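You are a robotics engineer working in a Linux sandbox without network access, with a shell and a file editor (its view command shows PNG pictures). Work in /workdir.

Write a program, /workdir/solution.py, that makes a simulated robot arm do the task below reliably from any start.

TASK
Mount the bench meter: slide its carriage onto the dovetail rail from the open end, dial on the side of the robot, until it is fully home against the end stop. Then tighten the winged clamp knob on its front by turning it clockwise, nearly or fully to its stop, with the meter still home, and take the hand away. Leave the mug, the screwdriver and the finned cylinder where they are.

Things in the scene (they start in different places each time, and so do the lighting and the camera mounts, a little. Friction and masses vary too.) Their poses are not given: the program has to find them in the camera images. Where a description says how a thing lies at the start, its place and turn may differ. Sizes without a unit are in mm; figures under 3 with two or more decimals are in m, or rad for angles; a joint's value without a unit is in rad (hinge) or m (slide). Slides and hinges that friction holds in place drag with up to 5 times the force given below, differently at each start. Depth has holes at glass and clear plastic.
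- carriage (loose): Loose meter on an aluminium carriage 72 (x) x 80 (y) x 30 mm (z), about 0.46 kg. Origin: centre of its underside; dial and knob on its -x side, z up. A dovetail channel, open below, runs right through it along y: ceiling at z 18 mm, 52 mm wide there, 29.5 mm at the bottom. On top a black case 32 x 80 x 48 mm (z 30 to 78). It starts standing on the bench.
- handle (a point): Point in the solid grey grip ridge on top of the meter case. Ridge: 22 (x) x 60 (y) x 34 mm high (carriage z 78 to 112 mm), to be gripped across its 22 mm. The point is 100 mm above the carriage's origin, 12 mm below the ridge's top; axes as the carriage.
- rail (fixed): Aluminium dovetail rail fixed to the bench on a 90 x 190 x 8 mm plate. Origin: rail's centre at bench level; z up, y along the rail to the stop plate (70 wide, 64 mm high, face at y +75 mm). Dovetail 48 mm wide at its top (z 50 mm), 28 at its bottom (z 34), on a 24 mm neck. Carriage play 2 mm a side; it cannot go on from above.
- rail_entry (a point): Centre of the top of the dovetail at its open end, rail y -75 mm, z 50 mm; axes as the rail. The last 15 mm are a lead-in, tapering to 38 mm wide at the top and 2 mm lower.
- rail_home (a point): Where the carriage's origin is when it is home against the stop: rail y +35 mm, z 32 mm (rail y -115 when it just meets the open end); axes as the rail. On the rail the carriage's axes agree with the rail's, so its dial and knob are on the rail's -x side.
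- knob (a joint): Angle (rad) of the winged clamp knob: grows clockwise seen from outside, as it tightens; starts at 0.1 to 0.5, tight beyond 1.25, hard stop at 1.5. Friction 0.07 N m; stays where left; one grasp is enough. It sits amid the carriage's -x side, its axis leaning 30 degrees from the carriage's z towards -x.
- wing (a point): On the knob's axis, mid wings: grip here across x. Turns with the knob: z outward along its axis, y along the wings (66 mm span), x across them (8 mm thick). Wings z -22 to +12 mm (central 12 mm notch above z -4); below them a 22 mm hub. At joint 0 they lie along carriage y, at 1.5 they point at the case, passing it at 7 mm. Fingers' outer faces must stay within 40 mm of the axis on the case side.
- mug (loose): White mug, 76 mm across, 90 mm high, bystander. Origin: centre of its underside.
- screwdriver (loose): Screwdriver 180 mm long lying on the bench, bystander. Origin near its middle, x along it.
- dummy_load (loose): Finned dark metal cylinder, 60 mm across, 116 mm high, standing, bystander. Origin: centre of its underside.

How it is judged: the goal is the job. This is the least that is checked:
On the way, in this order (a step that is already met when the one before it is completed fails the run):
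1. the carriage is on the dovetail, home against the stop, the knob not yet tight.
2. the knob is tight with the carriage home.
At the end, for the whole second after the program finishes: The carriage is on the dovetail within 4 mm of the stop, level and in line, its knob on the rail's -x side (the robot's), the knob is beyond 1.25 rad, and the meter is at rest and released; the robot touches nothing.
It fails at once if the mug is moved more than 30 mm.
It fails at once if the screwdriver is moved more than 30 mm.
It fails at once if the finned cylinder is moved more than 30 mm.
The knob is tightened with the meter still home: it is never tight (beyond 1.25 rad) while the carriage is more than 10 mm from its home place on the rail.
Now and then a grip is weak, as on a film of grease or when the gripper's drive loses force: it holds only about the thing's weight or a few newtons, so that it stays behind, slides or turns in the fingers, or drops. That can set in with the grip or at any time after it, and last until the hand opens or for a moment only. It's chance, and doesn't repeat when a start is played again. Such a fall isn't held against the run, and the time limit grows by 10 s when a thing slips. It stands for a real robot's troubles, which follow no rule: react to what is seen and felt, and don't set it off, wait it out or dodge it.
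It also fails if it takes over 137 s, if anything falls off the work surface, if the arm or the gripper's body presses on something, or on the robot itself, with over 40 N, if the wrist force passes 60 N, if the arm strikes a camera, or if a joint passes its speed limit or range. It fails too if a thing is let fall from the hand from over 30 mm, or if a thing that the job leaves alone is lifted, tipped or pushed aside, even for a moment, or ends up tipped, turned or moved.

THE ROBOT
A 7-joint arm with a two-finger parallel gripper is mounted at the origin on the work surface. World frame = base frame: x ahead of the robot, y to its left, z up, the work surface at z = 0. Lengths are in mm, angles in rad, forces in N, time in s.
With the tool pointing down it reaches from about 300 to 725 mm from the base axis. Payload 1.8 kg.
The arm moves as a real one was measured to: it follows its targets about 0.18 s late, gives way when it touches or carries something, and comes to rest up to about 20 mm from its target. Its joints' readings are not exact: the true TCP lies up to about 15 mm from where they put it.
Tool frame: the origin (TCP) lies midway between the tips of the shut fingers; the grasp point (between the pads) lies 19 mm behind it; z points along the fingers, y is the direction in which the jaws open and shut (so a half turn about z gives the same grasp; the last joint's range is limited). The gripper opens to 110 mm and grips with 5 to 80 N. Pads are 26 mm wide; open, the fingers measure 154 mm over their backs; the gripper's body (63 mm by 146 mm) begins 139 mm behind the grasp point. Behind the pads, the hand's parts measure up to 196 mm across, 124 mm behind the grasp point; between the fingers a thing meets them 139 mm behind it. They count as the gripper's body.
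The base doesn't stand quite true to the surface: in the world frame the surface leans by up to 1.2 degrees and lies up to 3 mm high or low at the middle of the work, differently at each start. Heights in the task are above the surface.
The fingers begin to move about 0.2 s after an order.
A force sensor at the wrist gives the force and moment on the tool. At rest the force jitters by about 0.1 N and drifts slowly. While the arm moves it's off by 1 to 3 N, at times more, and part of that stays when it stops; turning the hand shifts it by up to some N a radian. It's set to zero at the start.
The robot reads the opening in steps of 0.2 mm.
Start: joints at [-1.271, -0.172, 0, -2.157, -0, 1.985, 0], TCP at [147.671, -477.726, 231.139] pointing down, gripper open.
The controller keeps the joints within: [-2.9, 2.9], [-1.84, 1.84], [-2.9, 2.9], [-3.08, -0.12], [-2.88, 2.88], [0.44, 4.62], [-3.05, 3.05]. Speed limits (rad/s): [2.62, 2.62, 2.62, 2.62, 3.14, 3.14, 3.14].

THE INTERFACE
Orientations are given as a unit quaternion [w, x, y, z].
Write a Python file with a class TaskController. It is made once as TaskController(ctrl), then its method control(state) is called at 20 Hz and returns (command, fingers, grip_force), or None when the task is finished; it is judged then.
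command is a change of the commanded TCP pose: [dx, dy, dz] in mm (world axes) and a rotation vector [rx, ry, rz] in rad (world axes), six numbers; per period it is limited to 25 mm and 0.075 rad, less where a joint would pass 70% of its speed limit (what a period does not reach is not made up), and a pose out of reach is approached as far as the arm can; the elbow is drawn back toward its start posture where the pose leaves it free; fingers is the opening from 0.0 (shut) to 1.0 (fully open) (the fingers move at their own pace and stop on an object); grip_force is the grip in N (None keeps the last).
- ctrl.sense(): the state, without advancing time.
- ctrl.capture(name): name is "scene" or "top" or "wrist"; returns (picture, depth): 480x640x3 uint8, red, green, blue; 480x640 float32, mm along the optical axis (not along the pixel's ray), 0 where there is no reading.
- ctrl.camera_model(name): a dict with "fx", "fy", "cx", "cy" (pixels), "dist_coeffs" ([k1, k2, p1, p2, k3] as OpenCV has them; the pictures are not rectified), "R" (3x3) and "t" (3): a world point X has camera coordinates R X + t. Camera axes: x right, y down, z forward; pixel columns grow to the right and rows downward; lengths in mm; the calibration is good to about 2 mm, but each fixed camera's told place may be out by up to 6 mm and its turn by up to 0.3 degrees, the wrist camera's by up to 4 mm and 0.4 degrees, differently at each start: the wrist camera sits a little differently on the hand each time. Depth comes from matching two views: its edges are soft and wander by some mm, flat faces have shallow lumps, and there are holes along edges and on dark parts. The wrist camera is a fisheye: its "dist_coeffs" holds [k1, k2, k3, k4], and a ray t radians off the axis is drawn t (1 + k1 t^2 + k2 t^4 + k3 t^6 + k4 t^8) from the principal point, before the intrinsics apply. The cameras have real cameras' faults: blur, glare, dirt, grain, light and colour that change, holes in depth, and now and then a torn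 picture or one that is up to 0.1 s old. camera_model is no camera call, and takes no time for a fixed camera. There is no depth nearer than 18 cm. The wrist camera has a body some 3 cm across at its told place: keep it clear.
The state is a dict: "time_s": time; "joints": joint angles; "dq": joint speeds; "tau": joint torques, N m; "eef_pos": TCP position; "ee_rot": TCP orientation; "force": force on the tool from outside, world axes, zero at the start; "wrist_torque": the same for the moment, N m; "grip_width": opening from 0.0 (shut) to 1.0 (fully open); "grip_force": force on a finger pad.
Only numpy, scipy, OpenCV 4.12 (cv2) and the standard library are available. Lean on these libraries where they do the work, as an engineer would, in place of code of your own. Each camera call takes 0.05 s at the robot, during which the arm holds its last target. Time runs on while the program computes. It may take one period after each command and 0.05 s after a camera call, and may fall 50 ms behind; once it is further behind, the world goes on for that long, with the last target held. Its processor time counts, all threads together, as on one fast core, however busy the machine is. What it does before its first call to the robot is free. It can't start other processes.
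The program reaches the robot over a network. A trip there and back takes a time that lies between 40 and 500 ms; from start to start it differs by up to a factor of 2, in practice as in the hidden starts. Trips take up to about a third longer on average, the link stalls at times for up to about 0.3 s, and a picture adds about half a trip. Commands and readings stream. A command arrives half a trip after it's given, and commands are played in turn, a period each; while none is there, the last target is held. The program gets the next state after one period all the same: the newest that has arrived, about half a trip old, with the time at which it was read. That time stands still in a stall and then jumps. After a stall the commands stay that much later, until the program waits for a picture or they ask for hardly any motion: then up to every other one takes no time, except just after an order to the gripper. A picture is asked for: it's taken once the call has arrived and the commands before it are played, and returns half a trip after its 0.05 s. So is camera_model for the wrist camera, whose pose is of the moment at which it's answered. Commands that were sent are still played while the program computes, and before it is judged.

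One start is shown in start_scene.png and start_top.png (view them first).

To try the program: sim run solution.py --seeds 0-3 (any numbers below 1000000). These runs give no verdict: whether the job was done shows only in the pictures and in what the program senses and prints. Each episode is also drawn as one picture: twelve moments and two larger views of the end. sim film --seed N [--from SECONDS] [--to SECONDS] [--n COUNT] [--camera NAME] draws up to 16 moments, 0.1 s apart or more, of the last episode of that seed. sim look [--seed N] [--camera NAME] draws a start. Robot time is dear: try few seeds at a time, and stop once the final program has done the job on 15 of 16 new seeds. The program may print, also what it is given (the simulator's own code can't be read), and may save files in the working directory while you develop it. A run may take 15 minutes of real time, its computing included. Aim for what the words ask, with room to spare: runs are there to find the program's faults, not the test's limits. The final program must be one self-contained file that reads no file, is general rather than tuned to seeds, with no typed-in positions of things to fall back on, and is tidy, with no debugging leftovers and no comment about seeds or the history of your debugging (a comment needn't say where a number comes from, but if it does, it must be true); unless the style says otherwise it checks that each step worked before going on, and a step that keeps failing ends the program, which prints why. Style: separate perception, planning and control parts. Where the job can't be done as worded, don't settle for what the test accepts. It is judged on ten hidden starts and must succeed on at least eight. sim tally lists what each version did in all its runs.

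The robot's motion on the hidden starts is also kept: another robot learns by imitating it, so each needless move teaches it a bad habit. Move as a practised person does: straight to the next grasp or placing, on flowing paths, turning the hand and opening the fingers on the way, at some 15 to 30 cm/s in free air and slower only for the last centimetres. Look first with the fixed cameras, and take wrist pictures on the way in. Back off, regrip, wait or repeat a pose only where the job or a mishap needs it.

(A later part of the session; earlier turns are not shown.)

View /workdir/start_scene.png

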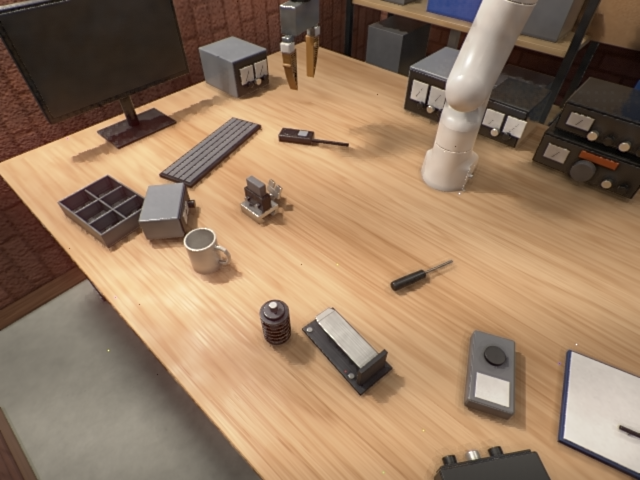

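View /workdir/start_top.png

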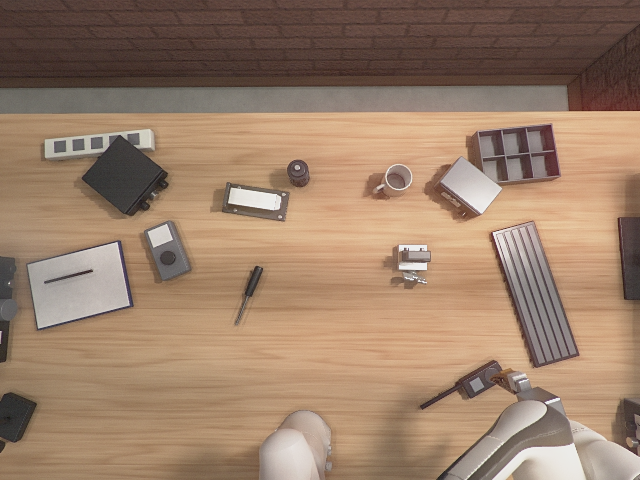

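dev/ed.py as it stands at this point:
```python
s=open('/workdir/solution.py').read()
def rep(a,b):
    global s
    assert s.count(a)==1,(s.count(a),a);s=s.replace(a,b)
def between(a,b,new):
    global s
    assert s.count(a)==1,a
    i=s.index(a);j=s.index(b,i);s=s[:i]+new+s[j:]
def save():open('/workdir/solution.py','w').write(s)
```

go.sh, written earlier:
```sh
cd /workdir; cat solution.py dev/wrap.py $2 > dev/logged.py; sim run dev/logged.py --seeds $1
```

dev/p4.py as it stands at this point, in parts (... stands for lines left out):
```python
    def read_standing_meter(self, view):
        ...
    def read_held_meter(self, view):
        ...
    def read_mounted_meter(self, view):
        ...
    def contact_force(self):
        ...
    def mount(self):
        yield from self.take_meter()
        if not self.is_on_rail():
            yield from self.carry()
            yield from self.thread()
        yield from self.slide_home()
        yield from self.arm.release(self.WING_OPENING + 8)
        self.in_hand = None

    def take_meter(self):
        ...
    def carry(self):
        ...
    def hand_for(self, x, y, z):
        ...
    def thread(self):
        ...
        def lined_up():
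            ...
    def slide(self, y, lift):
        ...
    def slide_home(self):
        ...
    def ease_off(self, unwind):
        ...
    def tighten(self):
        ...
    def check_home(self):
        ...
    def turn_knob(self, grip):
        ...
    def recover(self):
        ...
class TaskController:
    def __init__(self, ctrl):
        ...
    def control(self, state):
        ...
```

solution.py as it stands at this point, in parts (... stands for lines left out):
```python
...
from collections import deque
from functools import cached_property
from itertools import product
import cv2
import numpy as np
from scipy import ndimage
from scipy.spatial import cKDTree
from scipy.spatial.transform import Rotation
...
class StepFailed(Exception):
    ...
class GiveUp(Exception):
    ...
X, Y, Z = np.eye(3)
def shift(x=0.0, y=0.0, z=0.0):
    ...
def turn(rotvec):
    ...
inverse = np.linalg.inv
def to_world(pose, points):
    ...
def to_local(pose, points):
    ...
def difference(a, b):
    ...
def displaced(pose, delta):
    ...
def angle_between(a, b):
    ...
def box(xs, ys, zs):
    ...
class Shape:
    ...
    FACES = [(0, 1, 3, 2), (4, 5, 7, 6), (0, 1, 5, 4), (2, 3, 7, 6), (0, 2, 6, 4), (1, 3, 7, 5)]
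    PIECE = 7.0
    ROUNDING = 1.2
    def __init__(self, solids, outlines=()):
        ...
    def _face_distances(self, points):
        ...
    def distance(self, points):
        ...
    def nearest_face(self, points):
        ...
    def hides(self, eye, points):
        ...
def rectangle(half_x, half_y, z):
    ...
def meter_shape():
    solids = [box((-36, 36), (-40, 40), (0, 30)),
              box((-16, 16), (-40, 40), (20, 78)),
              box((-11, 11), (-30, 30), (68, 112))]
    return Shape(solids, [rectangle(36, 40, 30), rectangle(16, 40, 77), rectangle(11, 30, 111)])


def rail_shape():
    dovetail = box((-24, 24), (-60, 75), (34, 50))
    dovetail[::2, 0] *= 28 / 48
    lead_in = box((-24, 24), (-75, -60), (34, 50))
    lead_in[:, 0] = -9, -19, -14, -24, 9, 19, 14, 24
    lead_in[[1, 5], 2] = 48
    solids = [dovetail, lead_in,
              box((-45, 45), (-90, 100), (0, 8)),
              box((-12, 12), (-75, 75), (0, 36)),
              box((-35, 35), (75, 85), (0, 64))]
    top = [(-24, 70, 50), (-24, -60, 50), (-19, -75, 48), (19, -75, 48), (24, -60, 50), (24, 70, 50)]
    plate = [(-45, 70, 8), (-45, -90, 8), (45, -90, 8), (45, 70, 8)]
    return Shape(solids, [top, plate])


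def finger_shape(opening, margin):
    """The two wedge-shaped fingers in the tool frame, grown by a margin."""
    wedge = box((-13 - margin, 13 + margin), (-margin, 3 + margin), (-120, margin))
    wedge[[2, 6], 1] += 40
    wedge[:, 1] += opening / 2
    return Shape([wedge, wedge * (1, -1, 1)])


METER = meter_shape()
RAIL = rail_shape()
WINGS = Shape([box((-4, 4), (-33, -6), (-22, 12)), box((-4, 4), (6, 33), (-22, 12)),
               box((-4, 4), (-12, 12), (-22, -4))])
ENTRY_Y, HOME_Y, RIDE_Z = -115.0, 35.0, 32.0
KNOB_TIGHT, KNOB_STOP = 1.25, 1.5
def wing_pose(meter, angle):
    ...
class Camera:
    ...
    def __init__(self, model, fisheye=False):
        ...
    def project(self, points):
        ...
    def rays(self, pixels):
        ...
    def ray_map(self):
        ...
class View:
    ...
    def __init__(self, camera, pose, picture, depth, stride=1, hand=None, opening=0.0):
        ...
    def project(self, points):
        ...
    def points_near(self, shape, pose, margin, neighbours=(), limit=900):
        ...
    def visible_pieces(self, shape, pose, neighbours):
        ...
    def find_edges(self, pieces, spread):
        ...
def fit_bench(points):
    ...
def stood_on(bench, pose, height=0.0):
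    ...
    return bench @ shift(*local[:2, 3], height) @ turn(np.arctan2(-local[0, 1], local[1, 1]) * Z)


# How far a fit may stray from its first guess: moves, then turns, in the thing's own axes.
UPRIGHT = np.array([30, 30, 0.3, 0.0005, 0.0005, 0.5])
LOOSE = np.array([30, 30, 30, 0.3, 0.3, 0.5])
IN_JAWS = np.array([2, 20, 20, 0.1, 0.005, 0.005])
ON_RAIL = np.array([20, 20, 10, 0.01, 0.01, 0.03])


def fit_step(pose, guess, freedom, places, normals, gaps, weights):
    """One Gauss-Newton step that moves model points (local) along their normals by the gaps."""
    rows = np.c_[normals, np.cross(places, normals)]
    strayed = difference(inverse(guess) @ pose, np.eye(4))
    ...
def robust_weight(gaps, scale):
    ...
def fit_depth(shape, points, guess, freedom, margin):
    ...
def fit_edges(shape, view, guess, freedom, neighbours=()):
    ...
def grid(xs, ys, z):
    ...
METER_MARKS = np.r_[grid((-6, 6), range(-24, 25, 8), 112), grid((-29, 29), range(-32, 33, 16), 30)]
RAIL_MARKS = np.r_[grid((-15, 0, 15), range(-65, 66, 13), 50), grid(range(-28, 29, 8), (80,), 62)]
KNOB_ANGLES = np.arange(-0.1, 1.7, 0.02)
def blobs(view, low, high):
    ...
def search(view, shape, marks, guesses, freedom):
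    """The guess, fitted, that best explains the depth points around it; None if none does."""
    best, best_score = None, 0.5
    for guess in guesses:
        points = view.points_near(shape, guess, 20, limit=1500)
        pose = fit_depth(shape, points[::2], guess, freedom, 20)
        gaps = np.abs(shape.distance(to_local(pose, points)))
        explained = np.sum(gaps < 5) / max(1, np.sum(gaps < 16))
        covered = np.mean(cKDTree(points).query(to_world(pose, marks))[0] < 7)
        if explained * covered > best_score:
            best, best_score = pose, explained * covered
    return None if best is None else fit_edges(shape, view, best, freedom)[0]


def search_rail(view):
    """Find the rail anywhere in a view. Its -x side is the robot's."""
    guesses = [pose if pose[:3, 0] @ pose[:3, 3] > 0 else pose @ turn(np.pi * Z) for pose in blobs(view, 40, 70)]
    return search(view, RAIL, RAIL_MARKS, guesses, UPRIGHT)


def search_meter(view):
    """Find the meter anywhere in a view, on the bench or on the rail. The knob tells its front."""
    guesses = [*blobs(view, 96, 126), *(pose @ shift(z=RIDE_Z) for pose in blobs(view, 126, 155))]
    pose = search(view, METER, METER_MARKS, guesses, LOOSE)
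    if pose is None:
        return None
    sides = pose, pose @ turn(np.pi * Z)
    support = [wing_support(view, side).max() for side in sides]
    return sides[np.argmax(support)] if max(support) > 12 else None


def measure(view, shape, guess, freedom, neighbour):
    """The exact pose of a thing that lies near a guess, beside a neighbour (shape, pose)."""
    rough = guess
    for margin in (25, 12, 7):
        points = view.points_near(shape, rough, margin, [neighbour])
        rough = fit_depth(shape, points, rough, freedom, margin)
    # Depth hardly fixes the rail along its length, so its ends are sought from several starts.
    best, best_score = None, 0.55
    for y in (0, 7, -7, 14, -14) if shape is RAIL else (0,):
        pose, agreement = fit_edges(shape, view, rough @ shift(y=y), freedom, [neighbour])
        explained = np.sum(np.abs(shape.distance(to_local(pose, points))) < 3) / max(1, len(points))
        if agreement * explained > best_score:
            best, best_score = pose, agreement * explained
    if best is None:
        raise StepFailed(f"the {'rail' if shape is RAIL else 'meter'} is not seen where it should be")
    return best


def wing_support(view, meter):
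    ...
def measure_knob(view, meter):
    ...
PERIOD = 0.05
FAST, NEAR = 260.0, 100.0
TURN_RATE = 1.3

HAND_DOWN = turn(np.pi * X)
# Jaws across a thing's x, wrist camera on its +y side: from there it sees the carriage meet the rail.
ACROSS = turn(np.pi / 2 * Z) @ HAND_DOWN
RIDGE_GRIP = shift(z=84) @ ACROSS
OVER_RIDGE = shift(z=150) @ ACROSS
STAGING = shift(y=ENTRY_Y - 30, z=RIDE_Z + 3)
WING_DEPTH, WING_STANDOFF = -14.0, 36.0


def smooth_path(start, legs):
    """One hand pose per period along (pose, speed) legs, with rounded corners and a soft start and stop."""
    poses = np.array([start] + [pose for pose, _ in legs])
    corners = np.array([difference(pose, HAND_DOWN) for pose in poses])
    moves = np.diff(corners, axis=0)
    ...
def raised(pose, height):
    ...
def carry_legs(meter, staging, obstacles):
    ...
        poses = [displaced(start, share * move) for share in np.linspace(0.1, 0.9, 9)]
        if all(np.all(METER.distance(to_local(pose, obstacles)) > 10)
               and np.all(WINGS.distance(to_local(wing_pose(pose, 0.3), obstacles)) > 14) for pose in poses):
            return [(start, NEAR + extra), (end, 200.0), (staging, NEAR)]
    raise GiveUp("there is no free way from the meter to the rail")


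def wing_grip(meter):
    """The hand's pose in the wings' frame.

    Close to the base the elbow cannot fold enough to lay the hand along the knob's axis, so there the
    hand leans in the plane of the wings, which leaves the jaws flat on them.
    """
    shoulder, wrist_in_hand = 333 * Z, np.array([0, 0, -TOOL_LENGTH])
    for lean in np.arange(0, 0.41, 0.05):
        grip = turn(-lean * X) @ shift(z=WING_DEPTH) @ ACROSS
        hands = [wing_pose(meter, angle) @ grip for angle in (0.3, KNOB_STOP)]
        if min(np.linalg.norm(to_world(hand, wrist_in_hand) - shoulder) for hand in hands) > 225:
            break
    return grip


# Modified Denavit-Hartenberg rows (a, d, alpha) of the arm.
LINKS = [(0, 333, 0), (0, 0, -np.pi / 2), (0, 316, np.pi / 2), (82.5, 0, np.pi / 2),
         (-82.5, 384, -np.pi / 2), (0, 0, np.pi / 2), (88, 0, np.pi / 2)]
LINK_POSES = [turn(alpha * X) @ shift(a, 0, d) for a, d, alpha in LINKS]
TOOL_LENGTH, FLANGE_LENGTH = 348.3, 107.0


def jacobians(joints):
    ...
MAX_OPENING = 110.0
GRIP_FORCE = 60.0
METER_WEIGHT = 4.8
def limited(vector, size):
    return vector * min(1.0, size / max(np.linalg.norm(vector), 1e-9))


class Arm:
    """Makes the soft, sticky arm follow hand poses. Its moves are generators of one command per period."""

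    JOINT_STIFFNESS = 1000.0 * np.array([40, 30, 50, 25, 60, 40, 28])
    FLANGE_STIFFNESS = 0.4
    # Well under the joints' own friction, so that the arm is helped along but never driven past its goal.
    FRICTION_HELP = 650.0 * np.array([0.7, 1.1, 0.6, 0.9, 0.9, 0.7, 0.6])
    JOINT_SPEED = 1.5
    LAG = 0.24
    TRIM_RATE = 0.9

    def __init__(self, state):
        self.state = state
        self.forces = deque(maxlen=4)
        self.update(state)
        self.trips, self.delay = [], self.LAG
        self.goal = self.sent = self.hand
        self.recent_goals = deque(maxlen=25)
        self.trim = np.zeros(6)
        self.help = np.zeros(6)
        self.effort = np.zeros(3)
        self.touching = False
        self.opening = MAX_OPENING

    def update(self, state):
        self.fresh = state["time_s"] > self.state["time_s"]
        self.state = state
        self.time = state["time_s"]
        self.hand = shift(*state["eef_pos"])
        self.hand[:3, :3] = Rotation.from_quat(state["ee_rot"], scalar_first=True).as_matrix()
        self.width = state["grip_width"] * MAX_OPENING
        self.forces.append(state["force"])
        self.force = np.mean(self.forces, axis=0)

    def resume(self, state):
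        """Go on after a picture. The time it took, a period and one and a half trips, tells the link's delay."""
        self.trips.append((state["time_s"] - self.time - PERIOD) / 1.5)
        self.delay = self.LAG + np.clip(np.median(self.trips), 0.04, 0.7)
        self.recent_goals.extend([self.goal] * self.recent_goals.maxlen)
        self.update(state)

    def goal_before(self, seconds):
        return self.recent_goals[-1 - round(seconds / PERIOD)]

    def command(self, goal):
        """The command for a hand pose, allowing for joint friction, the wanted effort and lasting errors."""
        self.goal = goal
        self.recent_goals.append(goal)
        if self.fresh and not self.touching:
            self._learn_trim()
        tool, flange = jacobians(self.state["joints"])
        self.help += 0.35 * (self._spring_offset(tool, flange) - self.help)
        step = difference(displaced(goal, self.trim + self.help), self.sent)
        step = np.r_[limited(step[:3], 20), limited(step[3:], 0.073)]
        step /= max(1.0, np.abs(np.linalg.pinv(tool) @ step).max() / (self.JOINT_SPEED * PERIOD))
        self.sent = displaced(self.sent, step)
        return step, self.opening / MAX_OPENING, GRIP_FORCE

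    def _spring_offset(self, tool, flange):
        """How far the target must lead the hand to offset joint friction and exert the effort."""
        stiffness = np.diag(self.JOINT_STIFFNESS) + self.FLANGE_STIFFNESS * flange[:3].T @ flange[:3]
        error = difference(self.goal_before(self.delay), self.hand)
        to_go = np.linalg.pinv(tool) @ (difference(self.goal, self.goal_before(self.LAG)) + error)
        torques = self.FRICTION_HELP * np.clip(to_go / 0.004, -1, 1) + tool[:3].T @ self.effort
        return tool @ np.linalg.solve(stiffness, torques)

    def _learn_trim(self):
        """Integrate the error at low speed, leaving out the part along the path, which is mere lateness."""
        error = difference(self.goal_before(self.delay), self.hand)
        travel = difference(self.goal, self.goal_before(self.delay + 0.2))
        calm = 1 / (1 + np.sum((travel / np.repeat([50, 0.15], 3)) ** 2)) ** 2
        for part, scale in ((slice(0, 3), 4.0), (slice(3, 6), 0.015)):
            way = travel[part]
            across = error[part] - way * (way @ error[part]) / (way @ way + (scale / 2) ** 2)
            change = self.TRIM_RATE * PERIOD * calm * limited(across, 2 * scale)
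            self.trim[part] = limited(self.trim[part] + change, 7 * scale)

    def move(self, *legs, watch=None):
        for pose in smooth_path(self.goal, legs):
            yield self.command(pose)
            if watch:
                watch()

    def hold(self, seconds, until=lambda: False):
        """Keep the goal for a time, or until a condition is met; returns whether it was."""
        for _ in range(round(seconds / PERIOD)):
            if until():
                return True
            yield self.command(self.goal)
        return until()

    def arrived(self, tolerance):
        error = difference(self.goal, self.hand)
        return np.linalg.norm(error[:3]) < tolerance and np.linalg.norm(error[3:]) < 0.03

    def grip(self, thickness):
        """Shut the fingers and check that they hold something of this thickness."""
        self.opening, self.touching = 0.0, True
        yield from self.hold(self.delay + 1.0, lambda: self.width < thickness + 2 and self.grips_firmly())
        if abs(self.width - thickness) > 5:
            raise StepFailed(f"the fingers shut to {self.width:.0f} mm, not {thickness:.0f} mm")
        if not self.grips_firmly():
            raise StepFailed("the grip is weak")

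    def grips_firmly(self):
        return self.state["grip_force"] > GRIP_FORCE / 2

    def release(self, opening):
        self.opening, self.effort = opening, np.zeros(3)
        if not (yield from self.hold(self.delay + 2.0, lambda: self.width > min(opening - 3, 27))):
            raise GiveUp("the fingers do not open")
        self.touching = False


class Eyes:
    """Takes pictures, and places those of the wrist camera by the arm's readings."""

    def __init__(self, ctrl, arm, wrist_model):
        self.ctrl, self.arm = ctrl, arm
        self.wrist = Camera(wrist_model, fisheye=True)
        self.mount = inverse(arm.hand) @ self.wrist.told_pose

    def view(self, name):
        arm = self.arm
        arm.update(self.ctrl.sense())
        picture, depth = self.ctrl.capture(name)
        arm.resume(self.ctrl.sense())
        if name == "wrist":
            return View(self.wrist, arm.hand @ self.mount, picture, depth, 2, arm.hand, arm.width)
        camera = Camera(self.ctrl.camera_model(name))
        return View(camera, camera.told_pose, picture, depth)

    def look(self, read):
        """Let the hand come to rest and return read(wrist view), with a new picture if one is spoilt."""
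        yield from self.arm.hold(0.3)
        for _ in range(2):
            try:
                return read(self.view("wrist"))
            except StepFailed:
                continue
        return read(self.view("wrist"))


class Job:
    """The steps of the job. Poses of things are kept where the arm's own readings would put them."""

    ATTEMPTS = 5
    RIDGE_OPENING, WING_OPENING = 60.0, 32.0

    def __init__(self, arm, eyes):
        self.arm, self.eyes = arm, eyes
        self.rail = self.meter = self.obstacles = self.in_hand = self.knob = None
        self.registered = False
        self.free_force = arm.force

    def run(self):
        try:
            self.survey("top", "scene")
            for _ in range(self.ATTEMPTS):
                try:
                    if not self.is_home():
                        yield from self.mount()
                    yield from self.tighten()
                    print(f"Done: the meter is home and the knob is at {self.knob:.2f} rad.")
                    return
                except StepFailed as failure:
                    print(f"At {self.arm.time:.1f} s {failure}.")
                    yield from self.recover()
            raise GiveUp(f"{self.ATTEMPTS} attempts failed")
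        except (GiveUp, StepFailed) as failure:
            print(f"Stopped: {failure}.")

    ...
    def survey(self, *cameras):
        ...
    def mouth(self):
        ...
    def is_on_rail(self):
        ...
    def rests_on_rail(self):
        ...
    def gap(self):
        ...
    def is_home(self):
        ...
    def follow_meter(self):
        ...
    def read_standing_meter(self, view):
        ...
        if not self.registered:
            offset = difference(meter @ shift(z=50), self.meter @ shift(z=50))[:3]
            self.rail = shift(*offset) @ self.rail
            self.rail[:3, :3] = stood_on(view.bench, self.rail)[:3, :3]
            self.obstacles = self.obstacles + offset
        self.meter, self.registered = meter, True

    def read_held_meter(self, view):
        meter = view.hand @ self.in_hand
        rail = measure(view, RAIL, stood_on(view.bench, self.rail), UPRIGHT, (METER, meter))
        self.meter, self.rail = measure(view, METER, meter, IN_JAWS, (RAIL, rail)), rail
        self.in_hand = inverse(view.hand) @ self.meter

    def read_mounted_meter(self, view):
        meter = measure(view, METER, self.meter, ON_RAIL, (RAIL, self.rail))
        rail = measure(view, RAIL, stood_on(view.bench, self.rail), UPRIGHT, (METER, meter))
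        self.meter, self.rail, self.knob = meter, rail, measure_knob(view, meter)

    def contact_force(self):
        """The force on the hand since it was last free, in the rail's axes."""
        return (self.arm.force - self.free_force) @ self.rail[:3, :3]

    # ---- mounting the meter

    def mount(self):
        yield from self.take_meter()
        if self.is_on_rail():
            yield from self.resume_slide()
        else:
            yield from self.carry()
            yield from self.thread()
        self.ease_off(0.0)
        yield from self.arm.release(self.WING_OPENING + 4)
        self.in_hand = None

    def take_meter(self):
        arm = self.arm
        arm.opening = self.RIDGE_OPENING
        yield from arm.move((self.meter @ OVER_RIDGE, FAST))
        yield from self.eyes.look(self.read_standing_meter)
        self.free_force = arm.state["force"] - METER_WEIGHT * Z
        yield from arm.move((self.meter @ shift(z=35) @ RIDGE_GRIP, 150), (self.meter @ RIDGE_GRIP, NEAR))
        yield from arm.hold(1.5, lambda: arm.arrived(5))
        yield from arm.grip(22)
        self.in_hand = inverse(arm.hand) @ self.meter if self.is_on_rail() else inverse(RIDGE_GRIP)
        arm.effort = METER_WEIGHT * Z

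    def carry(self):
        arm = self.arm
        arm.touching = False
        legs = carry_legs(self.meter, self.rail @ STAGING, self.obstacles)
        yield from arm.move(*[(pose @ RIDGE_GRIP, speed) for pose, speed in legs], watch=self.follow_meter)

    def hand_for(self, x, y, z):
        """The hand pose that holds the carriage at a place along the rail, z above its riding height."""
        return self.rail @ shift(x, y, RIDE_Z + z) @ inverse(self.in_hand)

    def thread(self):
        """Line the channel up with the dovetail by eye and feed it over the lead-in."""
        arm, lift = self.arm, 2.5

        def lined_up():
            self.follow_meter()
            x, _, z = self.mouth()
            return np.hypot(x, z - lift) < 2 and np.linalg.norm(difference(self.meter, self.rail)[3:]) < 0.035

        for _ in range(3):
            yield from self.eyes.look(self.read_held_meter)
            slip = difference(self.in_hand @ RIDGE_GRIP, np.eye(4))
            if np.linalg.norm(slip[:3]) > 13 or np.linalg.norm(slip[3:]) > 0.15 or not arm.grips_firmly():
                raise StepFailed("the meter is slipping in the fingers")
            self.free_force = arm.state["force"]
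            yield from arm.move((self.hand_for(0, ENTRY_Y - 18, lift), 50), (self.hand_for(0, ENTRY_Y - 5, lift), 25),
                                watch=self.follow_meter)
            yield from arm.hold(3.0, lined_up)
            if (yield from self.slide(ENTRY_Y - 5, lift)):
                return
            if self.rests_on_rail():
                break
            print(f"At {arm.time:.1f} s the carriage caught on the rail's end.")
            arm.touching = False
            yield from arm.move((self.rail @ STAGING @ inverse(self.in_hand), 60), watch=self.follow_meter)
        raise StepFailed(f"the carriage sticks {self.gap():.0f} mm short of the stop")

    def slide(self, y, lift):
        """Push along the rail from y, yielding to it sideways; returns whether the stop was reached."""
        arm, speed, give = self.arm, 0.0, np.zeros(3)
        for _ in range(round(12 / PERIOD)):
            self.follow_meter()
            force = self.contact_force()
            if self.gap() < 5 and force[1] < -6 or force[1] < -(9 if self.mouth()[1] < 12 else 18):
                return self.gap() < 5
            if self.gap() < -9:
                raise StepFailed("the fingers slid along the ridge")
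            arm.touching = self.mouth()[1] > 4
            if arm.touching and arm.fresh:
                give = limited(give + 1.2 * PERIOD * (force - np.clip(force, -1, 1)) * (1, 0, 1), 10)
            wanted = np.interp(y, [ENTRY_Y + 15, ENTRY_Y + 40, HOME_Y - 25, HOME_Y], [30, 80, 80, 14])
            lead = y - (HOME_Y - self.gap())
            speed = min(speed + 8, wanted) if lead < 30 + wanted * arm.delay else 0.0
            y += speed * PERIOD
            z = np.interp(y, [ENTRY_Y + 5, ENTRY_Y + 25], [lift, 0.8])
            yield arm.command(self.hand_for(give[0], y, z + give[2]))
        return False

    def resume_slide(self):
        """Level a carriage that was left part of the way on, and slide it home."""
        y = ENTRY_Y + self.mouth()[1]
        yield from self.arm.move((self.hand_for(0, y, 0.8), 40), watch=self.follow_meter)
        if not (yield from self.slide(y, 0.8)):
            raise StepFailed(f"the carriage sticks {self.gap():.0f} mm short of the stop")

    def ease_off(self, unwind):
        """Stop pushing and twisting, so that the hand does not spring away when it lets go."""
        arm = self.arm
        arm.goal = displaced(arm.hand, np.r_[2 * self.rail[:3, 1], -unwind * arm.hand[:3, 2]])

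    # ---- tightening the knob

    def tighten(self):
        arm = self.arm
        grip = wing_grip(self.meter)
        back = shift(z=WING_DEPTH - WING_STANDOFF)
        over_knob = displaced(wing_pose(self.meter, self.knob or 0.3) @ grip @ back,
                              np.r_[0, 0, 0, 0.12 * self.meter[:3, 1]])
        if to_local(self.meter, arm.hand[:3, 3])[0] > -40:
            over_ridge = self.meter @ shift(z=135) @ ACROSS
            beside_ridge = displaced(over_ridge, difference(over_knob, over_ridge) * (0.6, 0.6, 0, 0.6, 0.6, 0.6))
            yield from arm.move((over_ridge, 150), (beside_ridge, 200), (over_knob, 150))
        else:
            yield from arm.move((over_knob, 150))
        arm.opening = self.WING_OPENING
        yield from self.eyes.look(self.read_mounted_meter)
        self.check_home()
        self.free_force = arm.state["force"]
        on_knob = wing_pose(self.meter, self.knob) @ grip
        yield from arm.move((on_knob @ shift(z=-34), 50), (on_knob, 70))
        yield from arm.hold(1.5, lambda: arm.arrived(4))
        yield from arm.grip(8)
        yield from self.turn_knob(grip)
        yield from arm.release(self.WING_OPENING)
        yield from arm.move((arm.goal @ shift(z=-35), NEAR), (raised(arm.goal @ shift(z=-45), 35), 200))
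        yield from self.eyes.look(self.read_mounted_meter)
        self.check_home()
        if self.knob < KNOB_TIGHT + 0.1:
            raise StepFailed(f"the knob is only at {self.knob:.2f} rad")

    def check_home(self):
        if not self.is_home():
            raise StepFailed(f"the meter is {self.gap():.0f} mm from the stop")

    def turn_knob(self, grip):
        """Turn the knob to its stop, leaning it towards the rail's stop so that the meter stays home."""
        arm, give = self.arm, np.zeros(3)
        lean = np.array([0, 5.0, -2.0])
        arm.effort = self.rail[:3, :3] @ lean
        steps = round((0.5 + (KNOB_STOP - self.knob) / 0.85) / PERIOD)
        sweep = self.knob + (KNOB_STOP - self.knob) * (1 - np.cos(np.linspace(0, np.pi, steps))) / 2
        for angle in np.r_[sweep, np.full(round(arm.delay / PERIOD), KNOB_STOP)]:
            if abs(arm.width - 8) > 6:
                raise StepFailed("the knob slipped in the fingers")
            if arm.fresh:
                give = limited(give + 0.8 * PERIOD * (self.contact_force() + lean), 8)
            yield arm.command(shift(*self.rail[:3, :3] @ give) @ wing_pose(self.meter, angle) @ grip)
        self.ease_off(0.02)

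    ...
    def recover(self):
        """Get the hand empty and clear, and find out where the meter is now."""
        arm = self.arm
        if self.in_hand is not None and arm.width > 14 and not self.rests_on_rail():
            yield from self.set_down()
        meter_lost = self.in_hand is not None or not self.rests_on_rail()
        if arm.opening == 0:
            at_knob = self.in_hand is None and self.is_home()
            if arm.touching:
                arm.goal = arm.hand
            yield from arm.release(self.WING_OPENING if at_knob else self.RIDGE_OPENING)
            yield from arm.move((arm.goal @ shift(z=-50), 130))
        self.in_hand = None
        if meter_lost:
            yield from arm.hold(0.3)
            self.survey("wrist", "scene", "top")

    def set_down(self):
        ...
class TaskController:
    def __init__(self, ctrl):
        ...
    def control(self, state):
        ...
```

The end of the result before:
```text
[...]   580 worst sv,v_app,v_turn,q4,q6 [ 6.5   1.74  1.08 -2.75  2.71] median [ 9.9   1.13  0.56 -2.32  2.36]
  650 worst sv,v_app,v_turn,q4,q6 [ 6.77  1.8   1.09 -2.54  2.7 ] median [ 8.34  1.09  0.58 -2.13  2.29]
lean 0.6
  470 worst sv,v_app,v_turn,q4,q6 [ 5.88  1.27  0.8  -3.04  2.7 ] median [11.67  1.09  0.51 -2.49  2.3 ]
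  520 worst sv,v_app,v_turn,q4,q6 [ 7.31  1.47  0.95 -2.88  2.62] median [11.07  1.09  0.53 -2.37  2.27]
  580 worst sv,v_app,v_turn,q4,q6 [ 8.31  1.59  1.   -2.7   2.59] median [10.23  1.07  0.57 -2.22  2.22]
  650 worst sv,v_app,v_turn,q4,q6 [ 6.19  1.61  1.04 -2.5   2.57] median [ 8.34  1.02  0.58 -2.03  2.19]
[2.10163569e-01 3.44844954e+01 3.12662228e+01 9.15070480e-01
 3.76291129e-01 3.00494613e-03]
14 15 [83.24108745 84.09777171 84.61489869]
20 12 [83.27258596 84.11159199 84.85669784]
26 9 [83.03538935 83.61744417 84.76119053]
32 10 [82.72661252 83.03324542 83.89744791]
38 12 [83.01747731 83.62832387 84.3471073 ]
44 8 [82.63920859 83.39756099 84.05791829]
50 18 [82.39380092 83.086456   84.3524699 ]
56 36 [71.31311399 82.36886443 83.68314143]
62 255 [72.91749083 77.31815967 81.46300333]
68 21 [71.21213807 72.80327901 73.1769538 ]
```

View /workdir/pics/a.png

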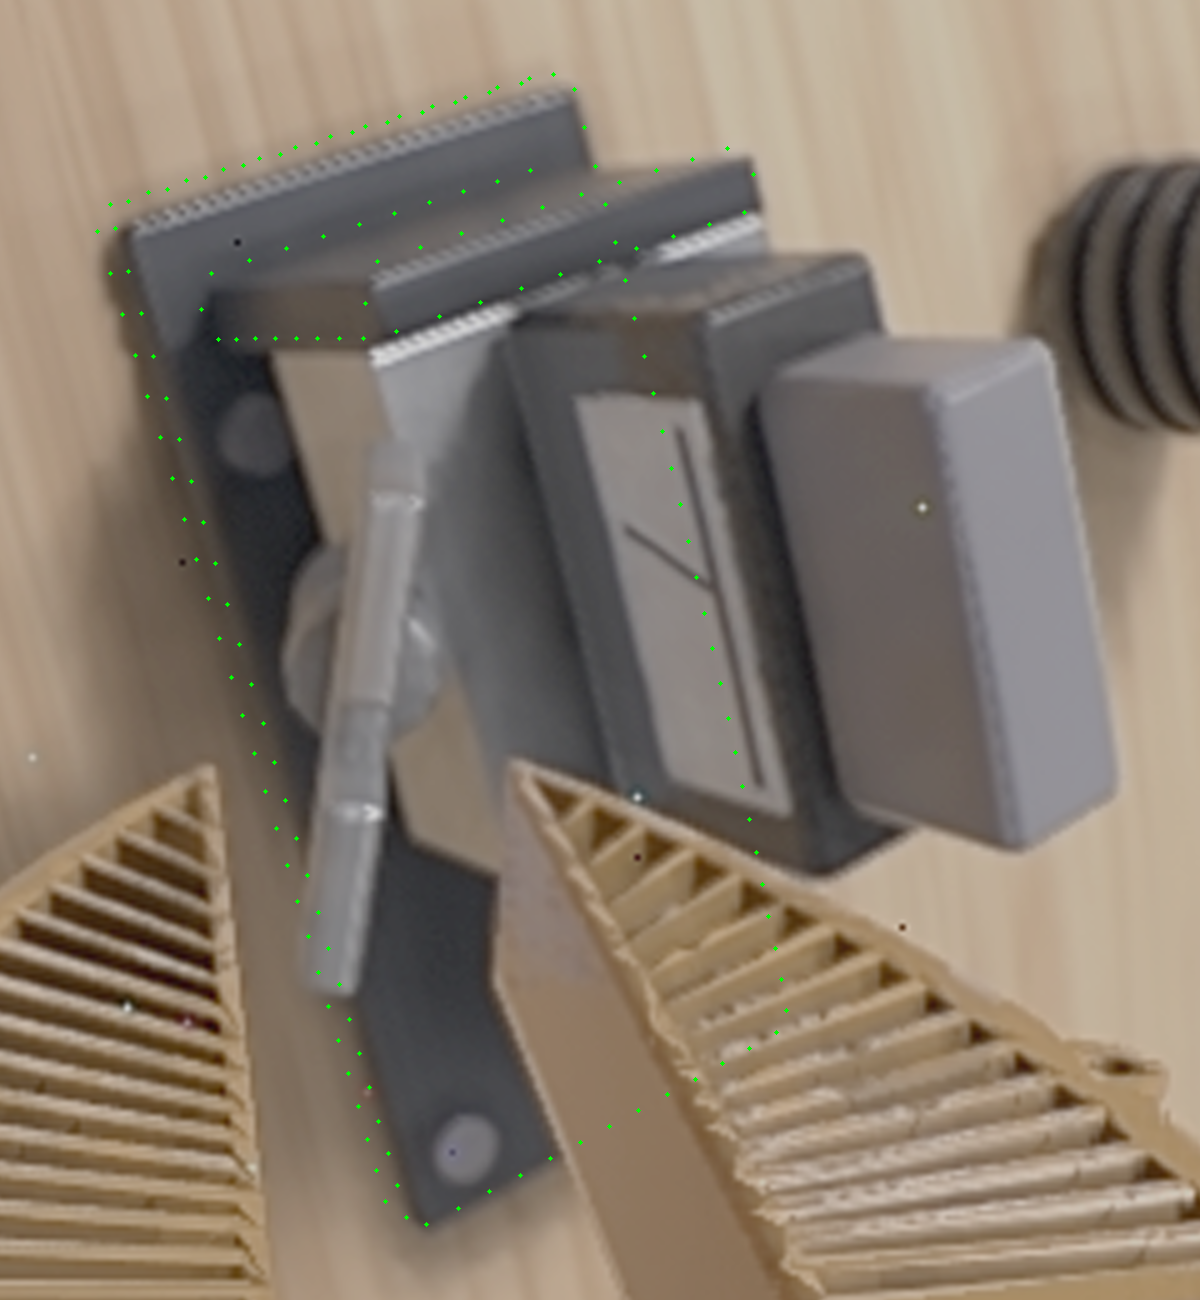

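```bash
cd /workdir; python3 - <<'E'
import sys;sys.path.insert(0,'dev')
from ed import *
rep("[rectangle(36, 40, 30), rectangle(16, 40, 77), rectangle(11, 30, 111)]","[rectangle(36, 39.7, 30), rectangle(15.6, 39.2, 77.2), rectangle(10.6, 29.2, 111.2)]")
between("    plate = [(-45","def finger_shape",'''    plate = np.add(rectangle(44.7, 94.5, 8), (0, 5, 0))
    stop = [(-35, 75, 64), (-35, 84.5, 64), (35, 84.5, 64), (35, 75, 64)]
    return Shape(solids, [top, plate, stop])


''')
between("    best, best_score = None, 0.5\n","def search_rail",'''    best, best_score = None, 0.4
    for guess in guesses:
        points = view.points_near(shape, guess, 20, limit=1500)
        pose, agreement = fit_edges(shape, view, fit_depth(shape, points[::2], guess, freedom, 20), freedom)
        gaps = np.abs(shape.distance(to_local(pose, points)))
        explained = np.sum(gaps < 5) / max(1, np.sum(gaps < 16))
        covered = np.mean(cKDTree(points).query(to_world(pose, marks))[0] < 7)
        score = agreement * explained * covered
        if score > best_score:
            best, best_score = pose, score
    return best


''')
rep("    return sides[np.argmax(support)] if max(support) > 12 else None\n",'''    if max(support) > 12:
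        return sides[np.argmax(support)]
    behind_case = [side for side in sides if to_local(side, view.pose[:3, 3])[0] > 250]
    return behind_case[0] if behind_case else None
''')
rep("shift(z=84) @ ACROSS","shift(z=86) @ ACROSS")
rep("WING_DEPTH, WING_STANDOFF = -14.0, 36.0\n",'''# Along the knob's axis the wrist would be straight, and singular. So the hand leans in the plane of the
# wings, which leaves the jaws flat on them, and comes upright as the knob turns.
WING_GRIP = shift(y=4) @ turn(-0.6 * X) @ shift(z=-12) @ ACROSS
''')
between("def wing_grip","# Modified","")
rep("(self.meter @ shift(z=35) @ RIDGE_GRIP, 150), (self.meter @ RIDGE_GRIP, NEAR)","(self.meter @ shift(z=25) @ RIDGE_GRIP, 150), (self.meter @ RIDGE_GRIP, 65)")
rep("        self.registered = False\n","        self.registered = False\n        self.heading = None\n        self.seen_from = 0.0\n")
rep('''            self.survey("top", "scene")
''','''            self.survey("top", "scene")
            self.heading = self.rail[:3, 1].copy()
''')
between("    def read_held_meter","    def contact_force",'''    def read_rail(self, view, meter):
        self.rail = measure(view, RAIL, stood_on(view.bench, self.rail), UPRIGHT, (METER, meter))
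        self.seen_from = to_local(self.rail, meter[:3, 3])[1]

    def read_held_meter(self, view):
        self.read_rail(view, view.hand @ self.in_hand)
        self.meter = measure(view, METER, view.hand @ self.in_hand, IN_JAWS, (RAIL, self.rail))
        self.in_hand = inverse(view.hand) @ self.meter

    def read_mounted_meter(self, view):
        meter = measure(view, METER, stood_on(view.bench, self.meter, RIDE_Z), ON_RAIL, (RAIL, self.rail))
        self.knob = measure_knob(view, meter)
        self.read_rail(view, meter)
        self.meter = meter

''')
rep("[20, 20, 10, 0.01, 0.01, 0.03]","[20, 20, 2, 0.003, 0.003, 0.03]")
between("    def hand_for","    def ease_off",'''    def hand_for(self, x, y, z):
        """The hand pose that holds the carriage at a place along the rail, z above its riding height.

        The hand's angle is misread more than its line of travel, so that line comes from the fixed camera.
        """
        drift = (self.heading - self.rail[:3, 1]) * (y - self.seen_from)
        return shift(*drift) @ self.rail @ shift(x, y, RIDE_Z + z) @ inverse(self.in_hand)

    def lined_up(self):
        x, _, z = self.mouth()
        return np.hypot(x, z - ENTRY_LIFT) < 2 and np.linalg.norm(difference(self.meter, self.rail)[3:]) < 0.035

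    def thread(self):
        """Line the channel up with the dovetail by eye, feed it over the lead-in and slide it home."""
        arm = self.arm
        for _ in range(3):
            yield from self.eyes.look(self.read_held_meter)
            slip = difference(self.in_hand @ RIDGE_GRIP, np.eye(4))
            if np.linalg.norm(slip[:3]) > 14 or np.linalg.norm(slip[3:]) > 0.15 or not arm.grips_firmly():
                raise StepFailed("the meter is slipping in the fingers")
            self.free_force = arm.state["force"]
            if (yield from self.slide()):
                return
            if self.rests_on_rail():
                break
            print(f"At {arm.time:.1f} s the carriage caught on the rail's end.")
            yield from self.draw_back()
        raise StepFailed(f"the carriage sticks {self.gap():.0f} mm short of the stop")

    def draw_back(self):
        yield from self.arm.move((self.hand_for(0, STAGING_Y, ENTRY_LIFT), 70))
        self.arm.touching = False

    def slide(self):
        """Push the carriage along the rail, yielding to it sideways; returns whether it met the stop."""
        arm = self.arm
        y, speed, give = HOME_Y - self.gap(), 0.0, np.zeros(3)
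        off_line = difference(arm.goal, self.hand_for(0, y, slide_lift(y)))
        patience = 0.0 if self.is_on_rail() else 3.0
        gaps = deque([np.inf], maxlen=5)
        for _ in range(round(14 / PERIOD)):
            self.follow_meter()
            force, entered = self.contact_force(), self.mouth()[1]
            arm.touching = entered > 8
            if arm.fresh:
                gaps.append(self.gap())
                if arm.touching:
                    give = limited(give + 1.2 * PERIOD * (force - np.clip(force, -1, 1)) * (1, 0, 1), 10)
            near_stop = self.gap() < 10
            stalled = gaps[0] - gaps[-1] < 1 and force[1] < (-4 if near_stop else -7 if entered < 12 else -12)
            if stalled or np.linalg.norm(force) > 22:
                return near_stop
            if self.gap() < -14:
                raise StepFailed("the fingers slid along the ridge")
            wanted = slide_speed(y)
            if y > ENTRY_Y - 5 and patience > 0:
                patience = 0.0 if self.lined_up() else patience - PERIOD
            waiting = y > ENTRY_Y - 5 and patience > 0
            far_ahead = y - (HOME_Y - self.gap()) > 30 + wanted * arm.delay
            speed = 0.0 if waiting or far_ahead else min(speed + 8, wanted)
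            y += speed * PERIOD
            off_line -= np.r_[limited(0.3 * off_line[:3], 3), limited(0.3 * off_line[3:], 0.02)]
            yield arm.command(displaced(self.hand_for(give[0], y, slide_lift(y) + give[2]), off_line))
        return False

''')
between("        if self.is_on_rail():\n            yield from self.resume_slide()","        self.ease_off(0.0)",'''        if not self.is_on_rail():
            yield from self.carry()
            yield from self.thread()
        elif not (yield from self.slide()):
            raise StepFailed(f"the carriage sticks {self.gap():.0f} mm short of the stop")
''')
rep("STAGING = shift(y=ENTRY_Y - 30, z=RIDE_Z + 3)\n","# The carriage is lined up short of the rail, at the height that leaves most room all round the lead-in.\nSTAGING_Y, ENTRY_LIFT = ENTRY_Y - 30, 2.8\nSTAGING = shift(y=STAGING_Y, z=RIDE_Z + ENTRY_LIFT)\n")
rep("# Modified Den",'''def slide_speed(y):
    """Slow onto the lead-in and against the stop, brisk in between."""
    return np.interp(y, [ENTRY_Y + 12, ENTRY_Y + 40, HOME_Y - 30, HOME_Y - 5], [26, 85, 85, 22])


def slide_lift(y):
    return np.interp(y, [ENTRY_Y + 8, ENTRY_Y + 25], [ENTRY_LIFT, 0.8])


# Modified Den''')
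between("    def tighten(self):","    def check_home",'''    def tighten(self):
        arm = self.arm
        arm.opening = self.WING_OPENING
        yield from arm.move(*knob_approach_legs(self.meter, self.knob, arm.goal))
        yield from self.eyes.look(self.read_mounted_meter)
        self.check_home()
        if self.knob > self.TIGHT_ENOUGH:
            return
        self.free_force = arm.state["force"]
        on_knob = wing_pose(self.meter, self.knob) @ WING_GRIP
        yield from arm.move((on_knob @ shift(z=-36), NEAR), (on_knob, 65))
        yield from arm.hold(1.5, lambda: arm.arrived(5))
        yield from arm.grip(8)
        yield from self.turn_knob()
        yield from arm.release(self.WING_OPENING)
        yield from arm.move((arm.goal @ shift(z=-35), NEAR), (arm.goal @ shift(x=-25, z=-85), 200))
        yield from self.eyes.look(self.read_mounted_meter)
        self.check_home()
        if self.knob < self.TIGHT_ENOUGH:
            raise StepFailed(f"the knob is only at {self.knob:.2f} rad")

''')
rep("# Modified Den",'''def knob_approach_legs(meter, angle, hand):
    """(Hand pose, speed) legs that end just short of the wings, going over the ridge if the hand is on it."""
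    over_knob = wing_pose(meter, angle) @ WING_GRIP @ shift(z=-55)
    if to_local(meter, hand[:3, 3])[0] < -40:
        return [(over_knob, 150)]
    over_ridge = meter @ shift(z=135) @ ACROSS
    beside_ridge = displaced(over_ridge, difference(over_knob, over_ridge) * (0.6, 0.6, 0.1, 0.5, 0.5, 0.5))
    return [(over_ridge, 150), (beside_ridge, FAST), (over_knob, 150)]


# Modified Den''')
rep("def turn_knob(self, grip):","def turn_knob(self):");rep("angle) @ grip)","angle) @ WING_GRIP)")
rep("self.in_hand = self.knob = None\n","self.in_hand = None\n        self.knob = 0.3\n")
rep("    ATTEMPTS = 5\n","    ATTEMPTS = 5\n    TIGHT_ENOUGH = KNOB_TIGHT + 0.1\n")
rep('''                raise StepFailed("the knob slipped in the fingers")
''','''                raise StepFailed("the knob slipped in the fingers")
            if np.linalg.norm(self.contact_force()) > 25:
                raise StepFailed("the knob pushes back too hard")
''')
rep('''        arm.touching = False
        yield from arm.move((self.rail @ STAGING @ inverse(self.in_hand), 60))
''','''        yield from self.draw_back()
''')
save()
E
sed 's/^        if score > best_score:/        print("   ",shape is RAIL,pose[:3,3],round(score,2)) if score>.15 else 0\n&/' solution.py > /tmp/sol2.py; export OPENBLAS_NUM_THREADS=1;  python3 /tmp/t2.py
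bash dev/go.sh 3;python3 dev/show.py 72452 8 50 4
```

View /workdir/pics/a.png

```text
    True [604.87  32.88   0.32] 0.6
    True [692.24 461.95   4.32] 0.21
    False [ 490.67 -188.3    -4.47] 0.76
    False [793.6   68.89  -4.23] 0.29
top [604.87  32.88   0.32   0.17  -1.     2.55] [ 490.67 -188.3    -4.47   -0.27   -0.35  -24.81] 0.16
    True [606.4   35.53  -5.03] 0.9
    True [669.98 479.2    4.04] 0.25
    False [-290.81 -260.83  -23.09] 0.18
    False [ 613.94 -115.26   -3.42] 0.27
    False [-369.67   50.48   18.28] 0.15
    False [ 606.86 -106.04   23.  ] 0.28
scene [606.4   35.53  -5.03   0.15  -1.14   2.53] None 0.25
    True [610.68 214.74   2.84] 0.7
    True [682.13 473.63   5.16] 0.16
    False [ 527.83 -300.19   -1.5 ] 0.67
    False [810.78  37.13  -8.73] 0.19
top [610.68 214.74   2.84   0.31   0.89  15.55] [ 527.83 -300.19   -1.5    -0.48   -0.47  -20.45] 0.12
    True [610.59 214.6    3.37] 0.75
    True [681.01 474.29   5.62] 0.16
    False [ 528.31 -299.54    0.25] 0.79
    False [800.04  41.74  -6.51] 0.16
top [610.59 214.6    3.37   0.31   0.9   15.53] [ 528.31 -299.54    0.25   -0.19   -0.87  -20.25] 0.12
    True [-275.76   67.3    10.19] 0.17
    True [621.75 211.89  -4.29] 0.88
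    True [673.46 479.39   2.1 ] 0.23
    False [-272.    286.74   11.11] 0.23
    False [ 534.68 -305.15   -2.36] 0.67
    False [784.84  50.93  -4.89] 0.19
    False [-280.35  268.7    48.15] 0.18
scene [621.75 211.89  -4.29   0.16   0.84  15.63] [ 534.68 -305.15   -2.36    1.03    1.89  -18.58] 0.20
    True [621.84 211.96  -4.02] 0.88
    True [672.98 480.18   1.34] 0.23
    False [-275.27  285.01   12.17] 0.24
    False [-281.08 -255.45    9.15] 0.21
    False [ 534.4  -304.44   -2.8 ] 0.72
    False [-384.74   55.83   55.62] 0.16
    False [-293.25  268.09   56.35] 0.18
scene [621.84 211.96  -4.02   0.16   0.84  15.66] [ 534.4  -304.44   -2.8     2.12    2.06  -19.38] 0.20
    True [639.02 104.27   8.83] 0.66
    True [692.15 467.39  14.64] 0.16
    False [541.14 -73.7    6.49] 0.81
    False [756.15  54.62   2.66] 0.24
top [639.02 104.27   8.83   0.56   0.27 -17.26] [541.14 -73.7    6.49  -0.33   0.58  38.4 ] 0.13
    True [638.79 104.14   9.68] 0.67
    True [693.37 473.69  15.13] 0.15
    False [541.23 -73.53   6.67] 0.8
    False [753.95  50.54   1.51] 0.23
top [638.79 104.14   9.68   0.56   0.28 -17.23] [541.23 -73.53   6.67  -0.22   0.63  38.72] 0.13
    True [639.9  104.21   5.39] 0.89
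    True [674.91 481.73  17.17] 0.24
    False [542.64 -72.89   2.41] 0.62
    False [-784.77   24.93   56.28] 0.15
    False [-353.03   64.11   44.35] 0.26
scene [639.9  104.21   5.39   0.79   0.22 -16.53] [542.64 -72.89   2.41   0.85  -2.47  38.74] 0.18
    True [639.76 104.33   4.89] 0.9
    True [672.87 483.15  17.46] 0.24
    False [542.58 -72.92   2.63] 0.61
    False [731.31  54.94  -0.81] 0.21
    False [-346.37   62.27   44.65] 0.21
    False [-298.89  301.08   54.4 ] 0.17
scene [639.76 104.33   4.89   0.81   0.21 -16.53] [542.58 -72.92   2.63   0.56  -2.    38.43] 0.17
stand [ 496.71 -198.82    2.11   -0.79   -1.57  -24.94] 29 [0.09 0.25 0.05 0.26 0.11 0.21]
rail [611.56   8.3    3.92  -1.35  -1.66   3.25] 30 [ 0.01 12.61  0.12  0.01  0.    0.07]
held [624.83 -95.51  33.72   0.17  -1.35   6.06] 30 [0.17 0.15 0.06 0.17 0.18 0.41]
[   8.16 -105.09   27.03    1.57    0.23    2.8 ]
rail [611.32  22.8    2.25  -1.28  -1.74   3.04] 30 [0.01 0.04 0.07 0.01 0.01 0.02]
held [625.06 -95.06  34.04   0.02  -1.23   6.2 ] 30 [0.2  0.05 0.08 0.04 0.29 0.37]
[   8.37 -119.12   28.81    1.35    0.44    3.15]
seed 3: stopped at 8.58 s: the program stopped with an error, or used up its computing time (8.58 s, 0.15 s of it while the program computed)
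  peaks (forces smoothed over 0.04 s; joint_speed as a share of its limit): {'wrist_N': 6.61, 'joint_speed': 0.27}
  printed:
    Traceback (most recent call last):
      File "/workdir/dev/logged.py", line 1003, in control
        try:r=super().control(st)
              ~~~~~~~~~~~~~~~^^^^
      File "/workdir/dev/logged.py", line 975, in control
        return next(self.steps, None)
      File "/workdir/dev/logged.py", line 698, in run
        yield from self.mount()
      File "/workdir/dev/logged.py", line 793, in mount
        yield from self.thread()
      File "/workdir/dev/logged.py", line 834, in thread
        yield from self.eyes.look(self.read_held_meter)
      File "/workdir/dev/logged.py", line 669, in look
        return read(self.view("wrist"))
      File "/workdir/dev/logged.py", line 993, in g
        try:f(s,v)
            ~^^^^^
      File "/workdir/dev/logged.py", line 773, in read_held_meter
        self.read_rail(view, view.hand @ self.in_hand)
        ~~~~~~~~~~~~~~^^^^^^^^^^^^^^^^^^^^^^^^^^^^^^^^
    TypeError: _w.<locals>.g() takes 2 positional arguments but 3 were given
    log 72452
     4.0 stan rel [-123.2 -216.9   -8.7    0.     0.   -27.6] knob 0.3 m0.93 
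     8.4 held rel [ -56.  -174.7   37.5   -0.4   -0.7  -12.1] knob 0.3  grip [0. 0. 0. 0. 0. 0.] rail [609.   23.    2.6]
seed 3 drawn, picture: /workdir/pics/film_7_3.png
1 run
delay 0.5733333333333333 [0.55, 0.55, 0.55]
```

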